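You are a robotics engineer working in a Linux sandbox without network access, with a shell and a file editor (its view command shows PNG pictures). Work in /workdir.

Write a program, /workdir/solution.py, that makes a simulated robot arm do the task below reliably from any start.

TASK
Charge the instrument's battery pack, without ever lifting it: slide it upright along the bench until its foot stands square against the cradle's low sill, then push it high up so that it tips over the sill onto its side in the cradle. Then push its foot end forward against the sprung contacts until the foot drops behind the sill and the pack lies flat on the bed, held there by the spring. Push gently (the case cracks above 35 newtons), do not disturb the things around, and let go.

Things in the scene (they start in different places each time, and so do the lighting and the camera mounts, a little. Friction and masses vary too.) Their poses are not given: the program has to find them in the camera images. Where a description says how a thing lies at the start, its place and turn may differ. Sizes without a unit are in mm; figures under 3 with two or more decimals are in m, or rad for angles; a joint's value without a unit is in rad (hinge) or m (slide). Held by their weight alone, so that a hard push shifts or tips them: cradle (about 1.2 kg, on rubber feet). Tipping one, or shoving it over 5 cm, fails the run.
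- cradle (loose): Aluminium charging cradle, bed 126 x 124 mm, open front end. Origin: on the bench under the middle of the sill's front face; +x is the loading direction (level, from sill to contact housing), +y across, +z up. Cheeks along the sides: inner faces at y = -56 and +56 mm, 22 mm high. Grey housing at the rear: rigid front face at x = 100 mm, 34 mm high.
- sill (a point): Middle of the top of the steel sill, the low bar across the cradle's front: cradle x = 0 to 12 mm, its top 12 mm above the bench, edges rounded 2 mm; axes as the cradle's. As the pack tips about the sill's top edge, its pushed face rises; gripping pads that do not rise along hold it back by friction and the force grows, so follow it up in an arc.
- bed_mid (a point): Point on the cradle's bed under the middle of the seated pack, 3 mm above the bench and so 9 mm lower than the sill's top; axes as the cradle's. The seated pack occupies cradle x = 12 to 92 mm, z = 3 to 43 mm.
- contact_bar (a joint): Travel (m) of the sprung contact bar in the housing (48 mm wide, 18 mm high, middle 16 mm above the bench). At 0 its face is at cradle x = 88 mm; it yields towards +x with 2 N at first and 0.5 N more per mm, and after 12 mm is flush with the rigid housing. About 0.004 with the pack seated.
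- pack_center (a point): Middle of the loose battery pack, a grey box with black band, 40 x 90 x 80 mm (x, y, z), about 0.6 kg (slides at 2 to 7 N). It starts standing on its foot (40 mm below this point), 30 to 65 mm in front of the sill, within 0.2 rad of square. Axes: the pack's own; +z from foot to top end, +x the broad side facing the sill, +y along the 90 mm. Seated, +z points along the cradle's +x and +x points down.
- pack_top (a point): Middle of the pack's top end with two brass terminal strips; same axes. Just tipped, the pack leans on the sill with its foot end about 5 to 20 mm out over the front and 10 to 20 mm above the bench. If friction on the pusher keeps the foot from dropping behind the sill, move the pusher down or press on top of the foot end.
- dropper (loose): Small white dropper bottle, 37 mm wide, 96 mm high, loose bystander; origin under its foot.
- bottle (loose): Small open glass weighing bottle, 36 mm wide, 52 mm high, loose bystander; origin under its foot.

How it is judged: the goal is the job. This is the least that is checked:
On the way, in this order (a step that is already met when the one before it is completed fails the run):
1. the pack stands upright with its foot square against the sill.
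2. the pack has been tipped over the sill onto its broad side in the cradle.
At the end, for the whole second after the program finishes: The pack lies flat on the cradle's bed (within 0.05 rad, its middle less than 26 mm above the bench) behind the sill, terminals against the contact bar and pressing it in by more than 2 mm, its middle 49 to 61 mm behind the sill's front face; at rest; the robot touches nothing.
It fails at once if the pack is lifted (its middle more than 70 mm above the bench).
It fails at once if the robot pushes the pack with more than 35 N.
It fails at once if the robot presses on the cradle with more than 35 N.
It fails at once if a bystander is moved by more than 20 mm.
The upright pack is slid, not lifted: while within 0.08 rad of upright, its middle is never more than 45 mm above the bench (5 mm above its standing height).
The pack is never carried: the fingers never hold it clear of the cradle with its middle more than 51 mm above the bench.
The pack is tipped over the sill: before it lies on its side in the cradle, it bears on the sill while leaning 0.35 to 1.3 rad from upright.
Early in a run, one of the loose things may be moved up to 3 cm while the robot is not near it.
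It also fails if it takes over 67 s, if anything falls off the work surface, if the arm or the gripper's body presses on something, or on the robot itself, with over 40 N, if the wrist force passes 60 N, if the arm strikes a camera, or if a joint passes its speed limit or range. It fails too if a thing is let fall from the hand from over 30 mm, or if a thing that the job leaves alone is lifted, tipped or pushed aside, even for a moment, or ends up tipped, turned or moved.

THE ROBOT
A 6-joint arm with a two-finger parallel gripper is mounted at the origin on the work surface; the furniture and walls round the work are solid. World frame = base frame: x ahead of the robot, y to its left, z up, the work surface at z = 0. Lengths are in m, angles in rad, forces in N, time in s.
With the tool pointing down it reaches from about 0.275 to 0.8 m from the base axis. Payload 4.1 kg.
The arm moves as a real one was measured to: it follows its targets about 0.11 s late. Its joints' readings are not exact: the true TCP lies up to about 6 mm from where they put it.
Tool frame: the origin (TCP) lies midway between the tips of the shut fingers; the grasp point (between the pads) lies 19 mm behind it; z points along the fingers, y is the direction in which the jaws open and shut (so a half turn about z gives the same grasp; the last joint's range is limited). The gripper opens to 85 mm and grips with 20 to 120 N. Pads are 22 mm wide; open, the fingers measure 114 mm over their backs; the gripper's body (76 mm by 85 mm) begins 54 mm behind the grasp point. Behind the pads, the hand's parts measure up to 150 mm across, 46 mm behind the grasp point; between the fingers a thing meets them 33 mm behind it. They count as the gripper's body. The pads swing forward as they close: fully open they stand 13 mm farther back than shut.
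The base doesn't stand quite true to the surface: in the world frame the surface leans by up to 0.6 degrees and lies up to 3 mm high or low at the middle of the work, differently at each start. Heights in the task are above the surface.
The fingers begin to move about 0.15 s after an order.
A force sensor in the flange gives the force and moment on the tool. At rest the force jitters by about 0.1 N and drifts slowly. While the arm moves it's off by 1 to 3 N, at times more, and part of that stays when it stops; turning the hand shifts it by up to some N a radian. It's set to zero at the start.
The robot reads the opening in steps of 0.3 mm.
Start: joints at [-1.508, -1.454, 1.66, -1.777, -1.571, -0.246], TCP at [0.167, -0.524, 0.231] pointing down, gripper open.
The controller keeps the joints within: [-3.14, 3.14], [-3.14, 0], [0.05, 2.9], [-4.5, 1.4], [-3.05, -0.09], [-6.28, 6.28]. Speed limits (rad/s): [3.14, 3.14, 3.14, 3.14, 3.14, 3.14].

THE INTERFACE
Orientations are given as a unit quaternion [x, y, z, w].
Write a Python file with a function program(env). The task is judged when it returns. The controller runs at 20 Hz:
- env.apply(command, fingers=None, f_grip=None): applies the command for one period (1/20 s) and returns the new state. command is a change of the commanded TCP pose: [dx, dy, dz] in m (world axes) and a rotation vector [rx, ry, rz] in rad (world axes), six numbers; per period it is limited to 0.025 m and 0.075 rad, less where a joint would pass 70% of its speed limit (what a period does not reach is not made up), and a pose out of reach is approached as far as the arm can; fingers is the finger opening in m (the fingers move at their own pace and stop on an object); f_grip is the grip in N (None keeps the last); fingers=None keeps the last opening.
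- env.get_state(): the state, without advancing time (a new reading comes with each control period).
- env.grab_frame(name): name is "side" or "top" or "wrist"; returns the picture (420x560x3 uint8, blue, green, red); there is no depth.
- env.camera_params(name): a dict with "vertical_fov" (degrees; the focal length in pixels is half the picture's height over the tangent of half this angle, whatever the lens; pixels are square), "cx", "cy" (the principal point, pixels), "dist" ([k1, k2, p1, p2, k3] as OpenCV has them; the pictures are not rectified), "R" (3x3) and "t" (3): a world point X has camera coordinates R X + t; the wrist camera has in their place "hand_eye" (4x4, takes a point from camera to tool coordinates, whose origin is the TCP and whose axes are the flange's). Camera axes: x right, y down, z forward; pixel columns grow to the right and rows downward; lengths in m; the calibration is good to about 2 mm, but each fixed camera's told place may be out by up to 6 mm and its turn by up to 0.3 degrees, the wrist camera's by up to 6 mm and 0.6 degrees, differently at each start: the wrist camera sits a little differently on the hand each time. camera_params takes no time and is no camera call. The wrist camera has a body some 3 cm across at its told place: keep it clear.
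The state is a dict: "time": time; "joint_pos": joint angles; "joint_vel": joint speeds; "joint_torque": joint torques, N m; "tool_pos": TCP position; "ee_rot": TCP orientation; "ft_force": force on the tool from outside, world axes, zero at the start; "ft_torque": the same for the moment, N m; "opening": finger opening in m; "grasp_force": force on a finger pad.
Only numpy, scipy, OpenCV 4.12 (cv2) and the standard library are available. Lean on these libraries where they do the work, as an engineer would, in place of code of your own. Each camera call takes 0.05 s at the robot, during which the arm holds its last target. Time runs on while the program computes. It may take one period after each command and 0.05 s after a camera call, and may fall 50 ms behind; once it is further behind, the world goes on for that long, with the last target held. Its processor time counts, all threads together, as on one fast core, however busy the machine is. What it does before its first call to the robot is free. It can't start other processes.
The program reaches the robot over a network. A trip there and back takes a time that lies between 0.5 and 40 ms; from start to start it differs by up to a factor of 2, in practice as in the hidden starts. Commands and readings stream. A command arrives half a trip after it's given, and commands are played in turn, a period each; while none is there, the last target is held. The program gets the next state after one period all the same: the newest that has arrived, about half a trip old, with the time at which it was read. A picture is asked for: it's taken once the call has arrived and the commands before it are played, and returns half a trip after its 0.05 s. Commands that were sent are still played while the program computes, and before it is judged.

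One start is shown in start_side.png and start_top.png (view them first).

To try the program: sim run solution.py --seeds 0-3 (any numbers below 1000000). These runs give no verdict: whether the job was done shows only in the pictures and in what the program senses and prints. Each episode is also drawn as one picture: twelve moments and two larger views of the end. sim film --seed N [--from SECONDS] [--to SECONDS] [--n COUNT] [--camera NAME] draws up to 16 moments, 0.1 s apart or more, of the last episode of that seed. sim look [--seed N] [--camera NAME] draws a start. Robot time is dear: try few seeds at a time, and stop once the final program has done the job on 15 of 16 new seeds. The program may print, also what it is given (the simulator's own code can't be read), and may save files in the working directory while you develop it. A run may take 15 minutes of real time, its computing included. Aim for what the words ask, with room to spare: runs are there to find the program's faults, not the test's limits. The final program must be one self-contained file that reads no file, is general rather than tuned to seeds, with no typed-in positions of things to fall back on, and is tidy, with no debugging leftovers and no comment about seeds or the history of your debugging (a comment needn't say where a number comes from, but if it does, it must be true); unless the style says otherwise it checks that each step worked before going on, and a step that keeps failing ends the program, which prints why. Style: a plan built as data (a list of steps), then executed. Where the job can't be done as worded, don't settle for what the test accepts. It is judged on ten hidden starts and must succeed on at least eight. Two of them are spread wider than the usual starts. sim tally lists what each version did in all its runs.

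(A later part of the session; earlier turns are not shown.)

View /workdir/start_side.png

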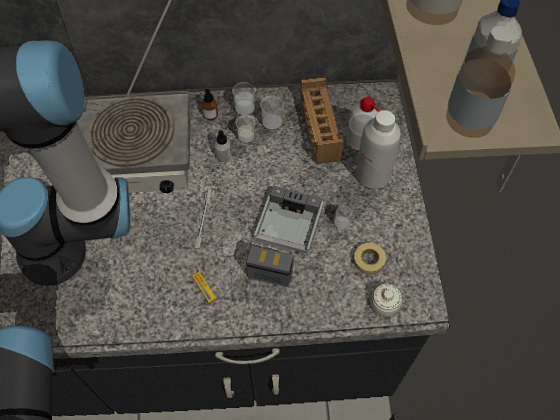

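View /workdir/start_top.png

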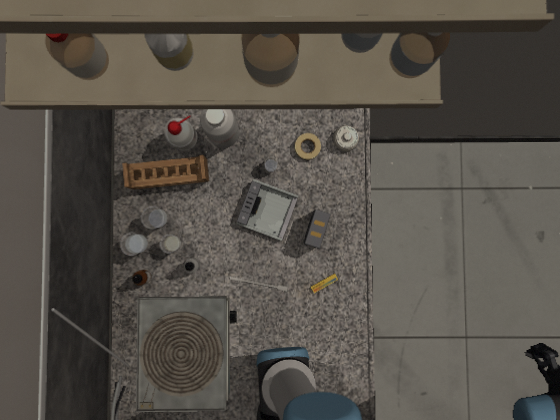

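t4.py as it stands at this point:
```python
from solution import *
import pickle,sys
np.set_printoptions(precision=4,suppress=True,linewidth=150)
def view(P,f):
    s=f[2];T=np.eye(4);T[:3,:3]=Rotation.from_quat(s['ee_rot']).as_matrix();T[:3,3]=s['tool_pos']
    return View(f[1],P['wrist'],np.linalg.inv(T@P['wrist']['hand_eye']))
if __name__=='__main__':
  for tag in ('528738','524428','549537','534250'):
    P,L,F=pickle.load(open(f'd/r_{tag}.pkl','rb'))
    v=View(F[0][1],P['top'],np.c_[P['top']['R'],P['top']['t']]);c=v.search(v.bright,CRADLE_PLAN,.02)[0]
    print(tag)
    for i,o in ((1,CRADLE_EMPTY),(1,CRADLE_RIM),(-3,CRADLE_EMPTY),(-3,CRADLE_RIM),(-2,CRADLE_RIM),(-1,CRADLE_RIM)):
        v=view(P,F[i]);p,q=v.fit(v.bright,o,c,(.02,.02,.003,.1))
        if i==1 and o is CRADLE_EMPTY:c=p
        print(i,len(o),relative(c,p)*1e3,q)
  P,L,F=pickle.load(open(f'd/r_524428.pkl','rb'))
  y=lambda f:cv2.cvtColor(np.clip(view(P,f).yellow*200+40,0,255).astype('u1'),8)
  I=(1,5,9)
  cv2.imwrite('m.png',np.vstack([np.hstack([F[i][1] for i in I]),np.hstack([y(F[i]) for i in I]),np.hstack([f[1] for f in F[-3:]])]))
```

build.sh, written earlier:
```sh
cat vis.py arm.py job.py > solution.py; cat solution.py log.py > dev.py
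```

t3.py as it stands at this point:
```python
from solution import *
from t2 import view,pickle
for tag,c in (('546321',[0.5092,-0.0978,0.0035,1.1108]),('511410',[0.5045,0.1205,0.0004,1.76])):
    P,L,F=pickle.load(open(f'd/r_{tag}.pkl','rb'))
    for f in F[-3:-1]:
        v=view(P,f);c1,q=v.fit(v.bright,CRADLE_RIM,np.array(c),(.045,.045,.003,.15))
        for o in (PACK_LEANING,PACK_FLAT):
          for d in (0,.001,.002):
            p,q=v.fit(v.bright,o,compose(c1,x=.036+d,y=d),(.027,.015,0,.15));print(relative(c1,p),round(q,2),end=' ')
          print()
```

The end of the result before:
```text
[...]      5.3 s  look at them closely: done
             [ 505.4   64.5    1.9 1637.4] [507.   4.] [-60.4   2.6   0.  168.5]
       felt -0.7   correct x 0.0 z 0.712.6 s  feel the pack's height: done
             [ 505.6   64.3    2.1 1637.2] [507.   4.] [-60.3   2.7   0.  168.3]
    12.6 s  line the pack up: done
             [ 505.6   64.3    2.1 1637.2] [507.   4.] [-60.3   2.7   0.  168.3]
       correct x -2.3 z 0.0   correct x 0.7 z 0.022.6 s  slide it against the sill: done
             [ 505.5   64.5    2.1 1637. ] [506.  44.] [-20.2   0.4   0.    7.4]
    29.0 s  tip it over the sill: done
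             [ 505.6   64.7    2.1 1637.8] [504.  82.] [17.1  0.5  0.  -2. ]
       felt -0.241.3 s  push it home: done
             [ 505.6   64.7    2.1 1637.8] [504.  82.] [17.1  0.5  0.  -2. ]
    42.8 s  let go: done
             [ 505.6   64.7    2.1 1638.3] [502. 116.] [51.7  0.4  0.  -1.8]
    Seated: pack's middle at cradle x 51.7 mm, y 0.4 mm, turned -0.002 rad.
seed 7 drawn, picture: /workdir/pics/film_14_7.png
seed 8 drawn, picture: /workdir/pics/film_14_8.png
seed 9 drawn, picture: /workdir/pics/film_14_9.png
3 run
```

```bash
cd /workdir; f=$(sim film --seed 6 --from 15 --to 62 --n 16 --camera top | grep -o '/workdir.*png'); cp $f m.png; sed -n '/-- the arm/,$p' solution.py; sim tally
```

View /workdir/m.png

```text
# ---------------------------------------------------------------- the arm

PERIOD = 0.05
LEAN = 0.44                         # the hand leans back, so that only the fingertips meet the pack
OPENING = 0.050
PUSHER = (0.011, 0.0, -0.003)       # midway between the fingertips' front edges, in the tool frame
HEEL_BACK, HEEL_DOWN = 0.022 * np.cos(LEAN), 0.022 * np.sin(LEAN)   # their rear edges, from there
TRAVEL_HIGH = 0.115                 # pusher height that clears the upright pack
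TRAVEL, PUSH, CREEP = 0.25, 0.025, 0.006    # speeds
TOUCH_FORCE, FORCE_LIMIT = 4.5, 16.0


class Arm:
    """Moves the pusher through poses [x, y, z, yaw]; it pushes along the pose's +x."""

    def __init__(self, env):
        self.env = env
        self.state = env.get_state()
        self.position = np.array(self.state["tool_pos"])            # commanded TCP
        self.turn = Rotation.from_quat(self.state["ee_rot"])
        self.offset = np.array(PUSHER)
        self.zero = np.zeros(3)

    @property
    def pose(self):
        """Commanded pusher pose."""
        ahead = self.turn.apply([1, 0, 0])
        return np.append(self.position + self.turn.apply(self.offset), np.arctan2(ahead[1], ahead[0]))

    @property
    def force(self):
        """Size of the force on the hand since it was last zeroed."""
        return np.linalg.norm(self.state["ft_force"] - self.zero)

    def correct(self, x=0.0, z=0.0):
        """Note that the pusher is this much further ahead and higher than was thought."""
        self.offset += self.turn.inv().apply((compose(self.pose, x=x, z=z) - self.pose)[:3])

    def command(self, position, turn):
        change = np.r_[position - self.position, (turn * self.turn.inv()).as_rotvec()]
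        self.state = self.env.apply(change, fingers=OPENING)
        self.position, self.turn = position, turn

    def rest(self, seconds=0.3):
        for _ in range(round(seconds / PERIOD)):
            self.command(self.position, self.turn)

    def tare(self):
        self.zero = np.array(self.state["ft_force"])

    def tool_at(self, pose):
        turn = Rotation.from_euler("ZYX", [pose[3], -LEAN, np.pi])
        return pose[:3] - turn.apply(self.offset), turn

    def move(self, *poses):
        """Move through free space, easing from pose to pose, and come to rest."""
        for pose in poses:
            start, first = self.position, self.turn
            end, last = self.tool_at(pose)
            swing = (last * first.inv()).as_rotvec()
            seconds = 0.25 + max(np.linalg.norm(end - start) / TRAVEL, np.linalg.norm(swing) / 0.9)
            for s in np.linspace(0, 1, round(seconds / PERIOD) + 1)[1:]:
                s = s * s * (3 - 2 * s)
                self.command(start + s * (end - start), Rotation.from_rotvec(s * swing) * first)
        self.rest()
        require(np.linalg.norm(self.state["tool_pos"] - self.position) < 0.002, "the arm fell short of its target")

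    def travel(self, pose):
        """Move to a pose by way of a height that clears the pack, and zero the force there."""
        up, over = self.pose, pose.copy()
        up[2], over[2] = max(up[2], TRAVEL_HIGH), max(over[2], TRAVEL_HIGH)
        self.move(*[via for via, end in ((up, self.pose), (over, pose)) if via[2] > end[2]], pose)
        self.tare()

    def push(self, path, speed, limit=FORCE_LIMIT):
        """Follow poses at a steady speed. Stops early and returns True if the force passes `limit`."""
        path = np.vstack([self.pose, path])
        path[:, 3] = np.unwrap(path[:, 3])
        along = np.r_[0, np.cumsum(np.linalg.norm(np.diff(path, axis=0) * [1, 1, 1, PACK_WIDE / 2], axis=1))]
        stopped = False
        for s in np.linspace(0, along[-1], int(along[-1] / speed / PERIOD) + 2)[1:]:
            self.command(*self.tool_at(np.array([np.interp(s, along, column) for column in path.T])))
            stopped = self.force > limit
            if stopped:
                self.command(np.array(self.state["tool_pos"]), self.turn)   # the target ran ahead of the arm
                break
        self.rest()
        return stopped

    def feel_height(self, spot):
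        """Press the fingertips' rear edges on a level face; return how far above `spot` they met it."""
        level = compose(spot, x=HEEL_BACK, z=HEEL_DOWN)
        self.travel(compose(level, z=0.015))
        require(self.push(compose(level, z=-0.013), CREEP, TOUCH_FORCE), "the fingertips did not meet the pack")
        height = self.pose[2] - level[2]
        self.move(compose(self.pose, z=0.005))
        return height

    def back_off(self):
        self.move(compose(self.pose, x=-0.010, z=0.002))

    def top_view(self):
        params = self.env.camera_params("top")
        return View(self.env.grab_frame("top"), params, np.c_[params["R"], params["t"]])

    def wrist_view(self):
        params = self.env.camera_params("wrist")
        picture = self.env.grab_frame("wrist")
        state = self.env.get_state()
        tool = np.eye(4)
        tool[:3] = np.c_[Rotation.from_quat(state["ee_rot"]).as_matrix(), state["tool_pos"]]
        return View(picture, params, np.linalg.inv(tool @ params["hand_eye"]))


# ---------------------------------------------------------------- the job

LOOK_HIGH = 0.19                    # pusher heights: to look at pack and cradle together,
SLIDE_HIGH = HEEL_DOWN + 0.003      # to slide the pack without tipping it,
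NUDGE_HIGH = 0.025                  # to slide it along its width,
TIP_HIGH = 0.068                    # to tip it,
HOME_HIGH = 0.034                   # and to push its foot end
STAND_OFF = 0.016                   # room left when the fingers come down next to the pack
MAX_SLANT = 0.6                     # sideways per forward travel that the fingertips' friction is asked for
MAX_CURVE = 10.0                    # turn per forward travel, rad/m
MIN_CORRELATION, MIN_OUTLINE = 0.5, 0.75


class Job:
    """The steps, and the latest poses of cradle and pack as the cameras see them."""

    def __init__(self, env):
        self.arm = Arm(env)
        self.cradle = self.pack = None

    def pack_in_cradle(self):
        return relative(self.cradle, self.pack)

    def describe_pack(self):
        x, y, _, yaw = self.pack_in_cradle()
        return f"pack's middle at cradle x {x / MM:.1f} mm, y {y / MM:.1f} mm, turned {yaw:.3f} rad"

    # Looking

    def find(self):
        view = self.arm.top_view()
        pack, match = view.search(view.yellow, PACK_PLAN, PACK_HIGH)
        require(match > MIN_CORRELATION, "the top camera does not show the pack")
        cradle, match = view.search(view.bright, CRADLE_PLAN, 0.02)
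        require(match > MIN_CORRELATION, "the top camera does not show the cradle")
        if abs(relative(cradle, pack)[3]) > np.pi / 2:      # the pack looks the same turned about
            pack[3] += np.pi
        self.cradle, self.pack = cradle, pack

    def lookout(self):
        return compose(self.cradle, x=-0.040, z=LOOK_HIGH)

    def pack_lookout(self):
        x, y, _, _ = self.pack_in_cradle()
        return compose(self.cradle, x - 0.030, y, LOOK_HIGH) if x < -0.030 else self.lookout()

    def look_from(self, pose):
        if not np.allclose(relative(pose, self.arm.pose), 0, atol=MM):
            self.arm.travel(pose)
        return self.arm.wrist_view()

    def fit_cradle(self, view, outline, height_spread):
        pose, share = view.fit(view.bright, outline, self.cradle, (0.045, 0.045, height_spread, 0.15))
        require(share > MIN_OUTLINE, "the wrist camera does not show the cradle")
        self.cradle = pose

    def fit_upright(self, view, spread):
        self.pack[2] = self.cradle[2]                       # both stand on the bench
        pose, share = view.fit(view.yellow, STRIPS, self.pack, spread)
        require(share > MIN_OUTLINE, "the wrist camera does not show the pack upright")
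        pose[2] = self.cradle[2]
        self.pack = pose

    def track(self):
        self.fit_upright(self.arm.wrist_view(), (0.018, 0.018, 0.003, 0.2))

    def survey_upright(self):
        pack_view = self.look_from(self.pack_lookout())
        self.fit_cradle(self.look_from(self.lookout()), CRADLE_EMPTY, 0.003)
        self.fit_upright(pack_view, (0.054, 0.054, 0, 0.25))

    def survey_lying(self, outline=PACK_LEANING):
        view = self.look_from(self.lookout())
        self.fit_cradle(view, CRADLE_RIM, 0)
        pose, share = view.fit(view.bright, outline, compose(self.cradle, x=0.030), (0.030, 0.015, 0, 0.15))
        require(share > MIN_OUTLINE, "the wrist camera does not show the pack on its side in the cradle")
        self.pack = pose

    # Moving

    def approach(self):
        goal = self.pack_lookout()
        self.arm.move((self.arm.pose + goal) / 2, goal)     # the halfway pose settles which way the wrist turns

    def gauge_height(self):
        self.arm.offset = np.array(PUSHER)
        self.arm.correct(z=-self.arm.feel_height(compose(self.pack, z=PACK_HIGH)))

    def way_to_sill(self):
        """The pose just short of the sill, as seen from the pack."""
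        return relative(self.pack, compose(self.cradle, x=-PACK_THICK / 2 - 0.004))

    def is_lined_up(self):
        """Whether the pack can be steered between the cheeks in the room that is left."""
        x, y, _, _ = self.pack_in_cradle()
        return abs(y) < 0.005 + MAX_SLANT / 2 * max(-x - PACK_THICK / 2, 0)

    def line_up(self):
        """If need be, straddle a rear corner and push the pack's narrow side with one fingertip."""
        if self.is_lined_up():
            return
        shift = -self.pack_in_cradle()[1]
        way = np.sign(shift)

        def pusher(travelled, z=NUDGE_HIGH):
            fingertip = compose(self.pack, y=way * (travelled - PACK_WIDE / 2), z=z, yaw=way * 0.75)
            return compose(fingertip, y=way * OPENING / 2)

        self.arm.travel(pusher(-STAND_OFF, TRAVEL_HIGH))
        self.track()                                        # the camera's own error has turned with the hand
        require(not self.arm.push(pusher(-STAND_OFF), 2 * PUSH, TOUCH_FORCE), "no room beside the pack")
        require(not self.arm.push(pusher(abs(shift)), PUSH), "the pack does not slide sideways")
        self.arm.move(pusher(abs(shift) - STAND_OFF))
        self.pack = compose(self.pack, y=shift)
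        self.survey_upright()

    def engage(self):
        """Come up behind the pack's foot until the pack is seen to move, and note where that was."""
        ahead, aside, _, _ = self.way_to_sill()
        slant = np.clip(aside / max(ahead, MM), -MAX_SLANT, MAX_SLANT)
        face = compose(self.pack, x=-PACK_THICK / 2, z=SLIDE_HIGH)
        self.arm.travel(compose(face, -STAND_OFF, -STAND_OFF * slant))
        self.track()
        untouched = self.pack.copy()
        for x in np.arange(-0.003, 0.016, 0.0035):
            require(not self.arm.push(compose(face, x, x * slant), PUSH), "the pack does not slide")
            self.track()
            if relative(untouched, self.pack)[0] > MM:
                self.arm.correct(x=relative(self.arm.pose, self.pack)[0] - PACK_THICK / 2)
                return
        raise StepFailed("the fingertips did not reach the pack")

    def slide(self):
        """Steer the pack up to the sill in short pushes, then creep on until the sill is felt."""
        self.engage()
        for strokes_left in range(int(np.ceil(self.way_to_sill()[0] / 0.014)), 0, -1):
            ahead, aside, _, turn = self.way_to_sill()
            x = max(ahead, 0) / strokes_left
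            target = compose(self.pack, x, np.clip(aside / strokes_left, -MAX_SLANT * x, MAX_SLANT * x),
                             yaw=np.clip(turn, -MAX_CURVE * x, MAX_CURVE * x))
            hold = relative(self.pack, self.arm.pose)[:3]
            require(not self.arm.push(compose(target, *hold), PUSH), "the pack stuck on its way to the sill")
            self.track()
        y = relative(self.cradle, self.arm.pose)[1]
        self.arm.push(compose(self.cradle, 0.004 - PACK_THICK, y, SLIDE_HIGH), CREEP,
                      min(self.arm.force + 4.5, FORCE_LIMIT))
        self.arm.back_off()
        self.track()

    def tip(self):
        """Push high up, on the arc that the pushed point takes about the sill's edge, well past balance."""
        y, above = self.pack_in_cradle()[1], TIP_HIGH - SILL_HIGH
        arc = [compose(self.cradle, above * np.sin(lean) - PACK_THICK * np.cos(lean), y,
                       SILL_HIGH + above * np.cos(lean) + PACK_THICK * np.sin(lean))
               for lean in np.linspace(0, 0.95, 20)]
        self.arm.travel(compose(arc[0], x=-0.008))
        require(not self.arm.push(arc, PUSH), "the pack resists tipping")

    def push_home(self):
        """Push the foot end past the sill, then move down with it so that friction does not hold it up."""
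        x, y, _, _ = self.pack_in_cradle()
        foot, home = x - PACK_HIGH / 2, SILL_DEEP + 0.0045
        self.arm.travel(compose(self.cradle, foot - STAND_OFF, y, HOME_HIGH))
        require(not self.arm.push(compose(self.cradle, home - 0.006, y, HOME_HIGH), PUSH),
                "the pack jams short of the contacts")
        if self.arm.push(compose(self.cradle, home, y, HOME_HIGH), CREEP):
            self.arm.move(compose(self.arm.pose, x=-0.002))                 # it has met the rigid housing
        self.arm.tare()
        self.arm.push(compose(self.arm.pose, z=-0.009), 2 * CREEP, 7.0)     # ends early if the foot has landed
        self.arm.back_off()

    def press_down(self):
        """Press on top of the foot end, which also measures whether it has dropped."""
        y = self.pack_in_cradle()[1]
        proud = self.arm.feel_height(compose(self.cradle, SILL_DEEP + 0.012, y, BED_HIGH + PACK_THICK))
        require(abs(proud) < 0.003, f"the foot end stands {proud / MM:.1f} mm off its seated height")

    def let_go(self):
        self.arm.travel(self.lookout())

    # Checks

    def check_found(self):
        x, y, _, yaw = self.pack_in_cradle()
        require(-0.16 < x < 0 and abs(y) < 0.08 and abs(yaw) < 0.7, "the pack is not in front of the sill")

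    def check_unmoved(self):
        touched = self.pack.copy()
        self.survey_upright()
        require(np.hypot(*(self.pack - touched)[:2]) < 0.004, "the pack is not where it was felt for")

    def check_lined_up(self):
        require(self.is_lined_up(), "the pack stands too far to one side")

    def check_at_sill(self):
        close_up = self.pack.copy()
        self.survey_upright()
        self.arm.correct(x=relative(close_up, self.pack)[0])    # later steps go by views from the lookout
        x, y, _, yaw = self.pack_in_cradle()
        require(abs(x + PACK_THICK / 2) < 0.002 and abs(y) < 0.008 and abs(yaw) < 0.03,
                f"not square against the sill: {self.describe_pack()}")

    def check_tipped(self):
        self.survey_lying()
        _, y, _, yaw = self.pack_in_cradle()
        require(abs(y) < 0.012 and abs(yaw) < 0.2, f"askew in the cradle: {self.describe_pack()}")

    def check_seated(self):
        self.survey_lying(PACK_FLAT)
        x, _, _, yaw = self.pack_in_cradle()
        require(-0.002 < x - SILL_DEEP - PACK_HIGH / 2 < 0.007 and abs(yaw) < 0.05,
                f"not seated against the contacts: {self.describe_pack()}")


# ---------------------------------------------------------------- the plan

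@dataclass(frozen=True)
class Step:
    name: str
    act: Callable
    check: Callable
    recovery: tuple         # what to do before another try


PLAN = [
    Step("find pack and cradle", Job.find, Job.check_found, ()),
    Step("look at them closely", Job.approach, Job.survey_upright, (Job.find, Job.check_found)),
    Step("feel the pack's height", Job.gauge_height, Job.check_unmoved, (Job.survey_upright,)),
    Step("line the pack up", Job.line_up, Job.check_lined_up, (Job.survey_upright,)),
    Step("slide it against the sill", Job.slide, Job.check_at_sill, (Job.survey_upright, Job.line_up)),
    Step("tip it over the sill", Job.tip, Job.check_tipped, (Job.survey_upright, Job.slide, Job.check_at_sill)),
    Step("push it home", Job.push_home, Job.press_down, (Job.survey_lying,)),
    Step("let go", Job.let_go, Job.check_seated, ()),
]
TRIES = 3
LAST_RETRY = 53.0           # after this time there is none left for another try


def carry_out(job, step):
    """Try a step until its check passes; return whether it did."""
    for attempt in range(TRIES):
        try:
            if attempt:
                job.arm.back_off()
                for action in step.recovery:
                    action(job)
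            step.act(job)
            step.check(job)
            print(f"{job.arm.state['time']:4.1f} s  {step.name}: done")
            return True
        except StepFailed as why:
            print(f"{job.arm.state['time']:4.1f} s  {step.name}: try {attempt + 1} failed: {why}")
            if job.arm.state["time"] > LAST_RETRY:
                break
    return False


def program(env):
    job = Job(env)
    for step in PLAN:
        if not carry_out(job, step):
            print(f"Stopped: could not {step.name}.")
            job.arm.back_off()
            return
    print(f"Seated: {job.describe_pack()}.")
version 1, p0.py: 1 runs, on seeds 0; peak wrist force 0 N, highest fall 0 mm, largest shift of a thing to be left alone 0 mm
version 2, p1.py: 3 runs, on seeds 0-2; peak wrist force 1 N, highest fall 0 mm, largest shift of a thing to be left alone 0 mm
version 3, dev.py: 2 runs, on seeds 0-1; peak wrist force 13 N, highest fall 2 mm, largest shift of a thing to be left alone 0 mm
version 4, dev.py: 4 runs, on seeds 2-5; peak wrist force 21 N, highest fall 2 mm, largest shift of a thing to be left alone 0 mm
version 5, dev_side.py: 1 runs, on seeds 6; peak wrist force 10 N, highest fall 3 mm, largest shift of a thing to be left alone 0 mm
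version 6, dev.py: 3 runs, on seeds 7-9; peak wrist force 13 N, highest fall 3 mm, largest shift of a thing to be left alone 0 mm
The program as it stands hasn't run.
```

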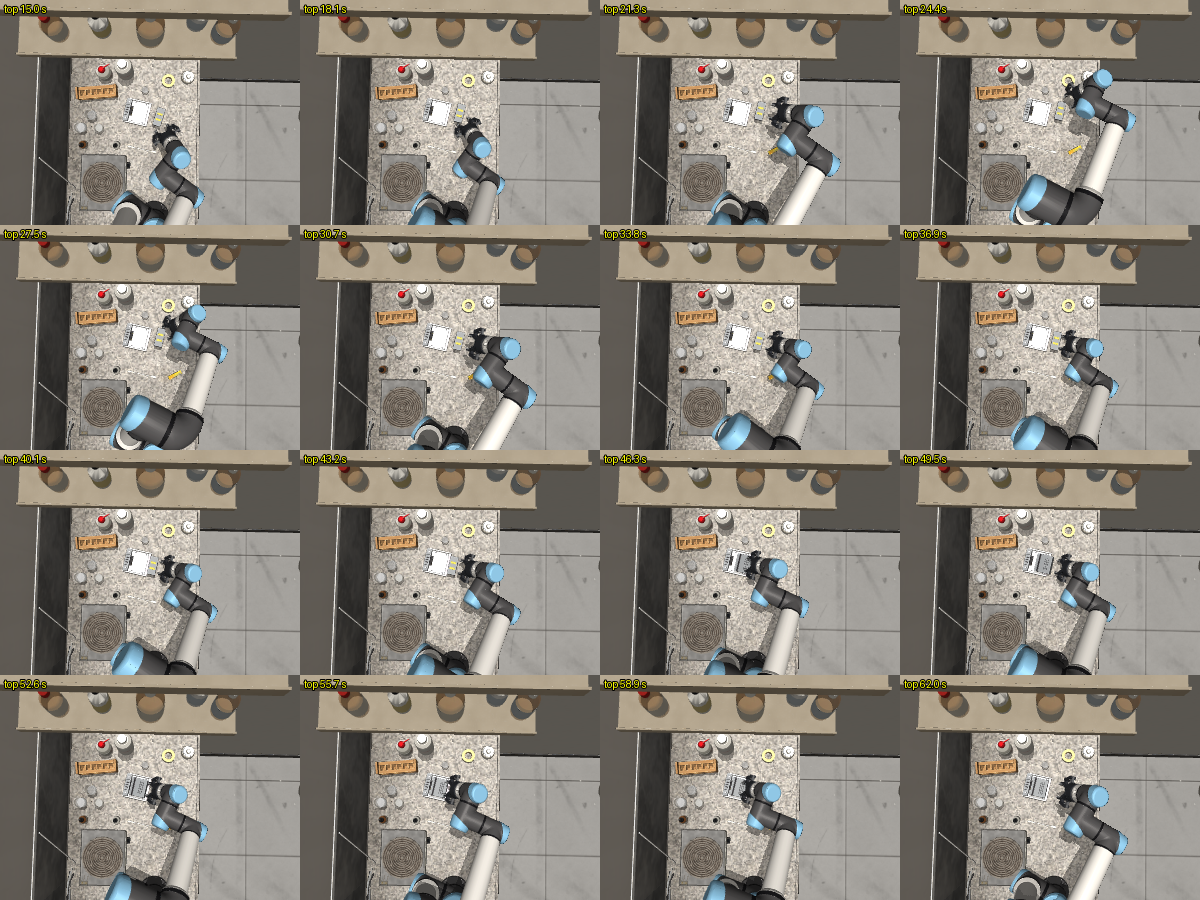

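```bash
cd /workdir; python3 - <<'E'
def sub(f,a,b):
    s=open(f).read()
    assert s.count(a)==1,a
    open(f,'w').write(s.replace(a,b))
sub('arm.py','''        require(np.linalg.norm(self.state["tool_pos"] - self.position) < 0.002, "the arm fell short of its target")
''','''        if np.linalg.norm(self.state["tool_pos"] - self.position) > 0.002:
            self.position, self.turn = np.array(self.state["tool_pos"]), Rotation.from_quat(self.state["ee_rot"])
            raise StepFailed("the arm fell short of its target")
''')
sub('job.py',"to look at pack and cradle together,","to look at pack and cradle,")
E
sh build.sh
cat > t5.py <<'E'
from t4 import *
import time
rng=np.random.default_rng(0)
for tag in ('525665','521345','537974','537756'):
    P,L,F=pickle.load(open(f'd/r_{tag}.pkl','rb'))
    v=View(F[0][1],P['top'],np.c_[P['top']['R'],P['top']['t']]);c=v.search(v.bright,CRADLE_PLAN,.02)[0];p=v.search(v.yellow,PACK_PLAN,.08)[0]
    vp,vc=view(P,F[1]),view(P,F[2])
    c0=vc.fit(vc.bright,CRADLE_EMPTY,c,(.045,.045,.003,.15))[0];p[2]=c0[2];p0=vp.fit(vp.yellow,STRIPS,p,(.054,.054,0,.25))[0]
    e=[]
    for a in np.linspace(0,6.28,20):
        d=np.array([.033*np.cos(a),.033*np.sin(a),0,rng.uniform(-.1,.1)])
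        e.append(np.r_[vc.fit(vc.bright,CRADLE_EMPTY,c+d,(.045,.045,.003,.15))[0]-c0,vp.fit(vp.yellow,STRIPS,p+d,(.054,.054,0,.25))[0]-p0])
    print(tag,np.abs(e).max(0)*1e3)
E
python3 t5.py; sim run solution.py --seeds 100-103
```

```text
525665 [0.0265 0.0361 0.0708 0.1883 0.013  0.0188 0.     0.4589]
521345 [0.0304 0.0367 0.0702 0.2376 0.0079 0.0131 0.     0.728 ]
537974 [0.0198 0.0329 0.0832 0.2103 0.0088 0.0184 0.     0.9334]
537756 [0.0274 0.0395 0.084  0.2562 0.0095 0.0117 0.     0.5387]
seed 100: ran (42.9 s, 1.4 s of it while the program computed)
  peaks (forces smoothed over 0.04 s; joint_speed as a share of its limit): {'wrist_N': 12.89, 'joint_speed': 0.29}
  printed:
     0.0 s  find pack and cradle: done
     4.6 s  look at them closely: done
    11.3 s  feel the pack's height: done
    11.3 s  line the pack up: done
    21.2 s  slide it against the sill: done
    27.6 s  tip it over the sill: done
    39.9 s  push it home: done
    41.4 s  let go: done
    Seated: pack's middle at cradle x 51.7 mm, y -0.3 mm, turned -0.000 rad.
seed 101: ran (45.56 s, 1.33 s of it while the program computed)
  peaks (forces smoothed over 0.04 s; joint_speed as a share of its limit): {'wrist_N': 10.51, 'joint_speed': 0.31}
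  printed:
     0.0 s  find pack and cradle: done
     5.1 s  look at them closely: done
    12.0 s  feel the pack's height: done
    12.0 s  line the pack up: done
    23.9 s  slide it against the sill: done
    30.2 s  tip it over the sill: done
    42.5 s  push it home: done
    44.0 s  let go: done
    Seated: pack's middle at cradle x 51.8 mm, y -0.1 mm, turned -0.000 rad.
seed 102: ran (42.34 s, 1.46 s of it while the program computed)
  peaks (forces smoothed over 0.04 s; joint_speed as a share of its limit): {'wrist_N': 12.37, 'joint_speed': 0.3}
  printed:
     0.0 s  find pack and cradle: done
     4.9 s  look at them closely: done
    11.4 s  feel the pack's height: done
    11.4 s  line the pack up: done
    21.0 s  slide it against the sill: done
    27.3 s  tip it over the sill: done
    39.3 s  push it home: done
    40.8 s  let go: done
    Seated: pack's middle at cradle x 51.4 mm, y -0.5 mm, turned -0.004 rad.
seed 103: ran (43.52 s, 1.42 s of it while the program computed)
  peaks (forces smoothed over 0.04 s; joint_speed as a share of its limit): {'wrist_N': 9.15, 'joint_speed': 0.3}
  printed:
     0.0 s  find pack and cradle: done
     5.2 s  look at them closely: done
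    12.0 s  feel the pack's height: done
    12.0 s  line the pack up: done
    22.1 s  slide it against the sill: done
    28.5 s  tip it over the sill: done
    40.5 s  push it home: done
    42.0 s  let go: done
    Seated: pack's middle at cradle x 51.8 mm, y 0.0 mm, turned -0.000 rad.
seed 100 drawn, picture: /workdir/pics/film_18_100.png
seed 101 drawn, picture: /workdir/pics/film_18_101.png
seed 102 drawn, picture: /workdir/pics/film_18_102.png
seed 103 drawn, picture: /workdir/pics/film_18_103.png
4 run
```

```bash
cd /workdir; sim run solution.py --seeds 104-109 | grep -v -e ': done' -e printed: -e drawn
```

```text
seed 104: ran (44.9 s, 1.42 s of it while the program computed)
  peaks (forces smoothed over 0.04 s; joint_speed as a share of its limit): {'wrist_N': 11.09, 'joint_speed': 0.29}
    Seated: pack's middle at cradle x 51.5 mm, y -0.7 mm, turned -0.001 rad.
seed 105: ran (44.56 s, 1.36 s of it while the program computed)
  peaks (forces smoothed over 0.04 s; joint_speed as a share of its limit): {'wrist_N': 10.99, 'joint_speed': 0.29}
    Seated: pack's middle at cradle x 51.5 mm, y 1.1 mm, turned -0.001 rad.
seed 106: ran (43.18 s, 1.46 s of it while the program computed)
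  peaks (forces smoothed over 0.04 s; joint_speed as a share of its limit): {'wrist_N': 12.72, 'joint_speed': 0.33}
    Seated: pack's middle at cradle x 51.5 mm, y 1.7 mm, turned 0.000 rad.
seed 107: ran (44.36 s, 1.43 s of it while the program computed)
  peaks (forces smoothed over 0.04 s; joint_speed as a share of its limit): {'wrist_N': 7.76, 'joint_speed': 0.3}
    Seated: pack's middle at cradle x 51.6 mm, y 2.1 mm, turned -0.001 rad.
seed 108: ran (44.57 s, 1.36 s of it while the program computed)
  peaks (forces smoothed over 0.04 s; joint_speed as a share of its limit): {'wrist_N': 10.06, 'joint_speed': 0.28}
    Seated: pack's middle at cradle x 51.4 mm, y -0.4 mm, turned 0.001 rad.
seed 109: ran (43.47 s, 1.38 s of it while the program computed)
  peaks (forces smoothed over 0.04 s; joint_speed as a share of its limit): {'wrist_N': 10.17, 'joint_speed': 0.29}
    Seated: pack's middle at cradle x 51.7 mm, y -1.3 mm, turned 0.003 rad.
6 run
```

```bash
cd /workdir; sim run solution.py --seeds 110-115 | grep -v -e ': done' -e printed: -e drawn; sim tally | tail -3; python3 -c "
import cv2,glob,numpy as np
I=[]
for s in range(100,116):
    im=cv2.imread(glob.glob(f'pics/film_*_{s}.png')[0])[675:,:600][20:290,150:450].copy()
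    im=cv2.resize(im,None,fx=1.4,fy=1.4,interpolation=cv2.INTER_CUBIC);cv2.putText(im,str(s),(5,20),0,.6,(0,255,255),2);I.append(im)
cv2.imwrite('m.png',np.vstack([np.hstack(I[i:i+4]) for i in range(0,16,4)]))"
```

View /workdir/m.png

```text
seed 110: ran (45.39 s, 1.48 s of it while the program computed)
  peaks (forces smoothed over 0.04 s; joint_speed as a share of its limit): {'wrist_N': 8.27, 'joint_speed': 0.32}
    Seated: pack's middle at cradle x 51.2 mm, y 0.4 mm, turned 0.000 rad.
seed 111: ran (43.76 s, 1.45 s of it while the program computed)
  peaks (forces smoothed over 0.04 s; joint_speed as a share of its limit): {'wrist_N': 11.87, 'joint_speed': 0.31}
    Seated: pack's middle at cradle x 51.9 mm, y 1.1 mm, turned -0.001 rad.
seed 112: ran (45.63 s, 1.43 s of it while the program computed)
  peaks (forces smoothed over 0.04 s; joint_speed as a share of its limit): {'wrist_N': 10.49, 'joint_speed': 0.29}
    Seated: pack's middle at cradle x 51.2 mm, y -0.1 mm, turned 0.002 rad.
seed 113: ran (44.31 s, 1.39 s of it while the program computed)
  peaks (forces smoothed over 0.04 s; joint_speed as a share of its limit): {'wrist_N': 14.13, 'joint_speed': 0.31}
    Seated: pack's middle at cradle x 51.4 mm, y -1.8 mm, turned 0.000 rad.
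seed 114: ran (43.18 s, 1.46 s of it while the program computed)
  peaks (forces smoothed over 0.04 s; joint_speed as a share of its limit): {'wrist_N': 11.25, 'joint_speed': 0.31}
    Seated: pack's middle at cradle x 51.7 mm, y 0.9 mm, turned -0.001 rad.
seed 115: ran (44.03 s, 1.37 s of it while the program computed)
  peaks (forces smoothed over 0.04 s; joint_speed as a share of its limit): {'wrist_N': 9.85, 'joint_speed': 0.3}
    Seated: pack's middle at cradle x 51.3 mm, y 1.3 mm, turned -0.001 rad.
6 run
version 5, dev_side.py: 1 runs, on seeds 6; peak wrist force 10 N, highest fall 3 mm, largest shift of a thing to be left alone 0 mm
version 6, dev.py: 3 runs, on seeds 7-9; peak wrist force 13 N, highest fall 3 mm, largest shift of a thing to be left alone 0 mm
version 7, solution.py as it stands: 16 runs, on seeds 100-115; peak wrist force 14 N, highest fall 4 mm, largest shift of a thing to be left alone 0 mm
```

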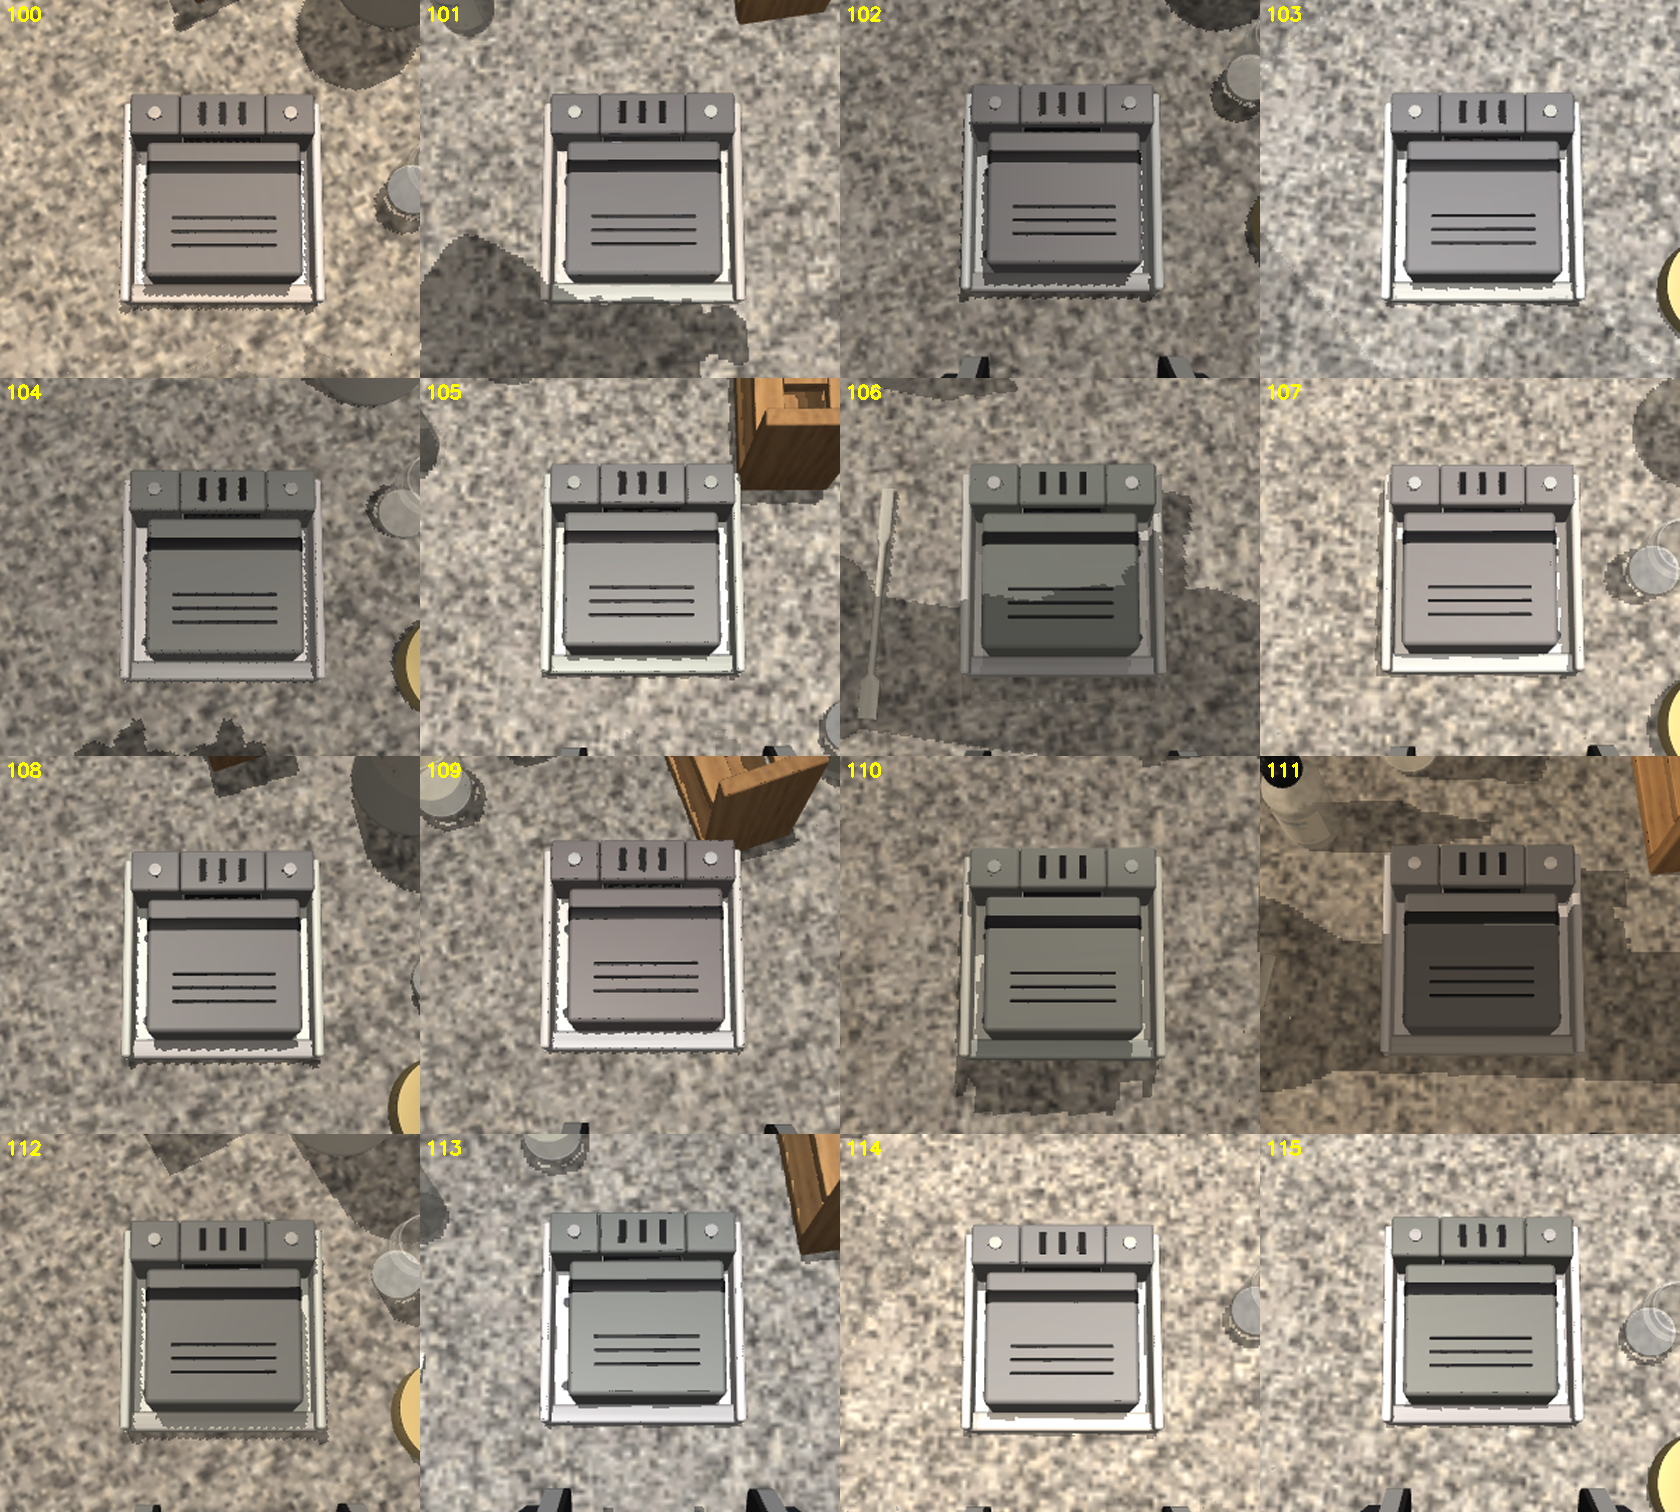

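```bash
cd /workdir; f=$(sim film --seed 100 --from 21.5 --to 27.5 --n 12 --camera wrist | grep -o '/workdir.*png'); cp $f m.png; grep -nE 'seed|pickle|open\(|debug|^import|^from' solution.py; wc -l solution.py; sim tally | tail -1
```

View /workdir/m.png

```text
8:from dataclasses import dataclass
9:from typing import Callable
11:import cv2
12:import numpy as np
13:from scipy.ndimage import map_coordinates
14:from scipy.optimize import minimize
15:from scipy.spatial.transform import Rotation
549 solution.py
version 7, solution.py as it stands: 16 runs, on seeds 100-115; peak wrist force 14 N, highest fall 4 mm, largest shift of a thing to be left alone 0 mm
```

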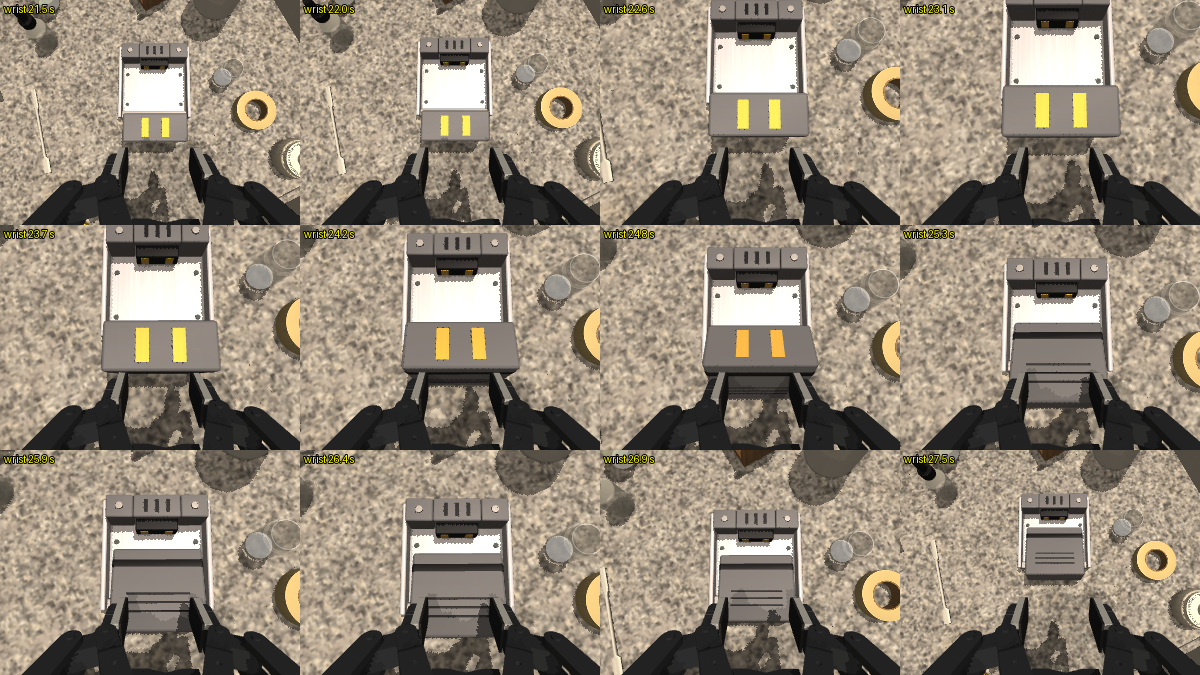

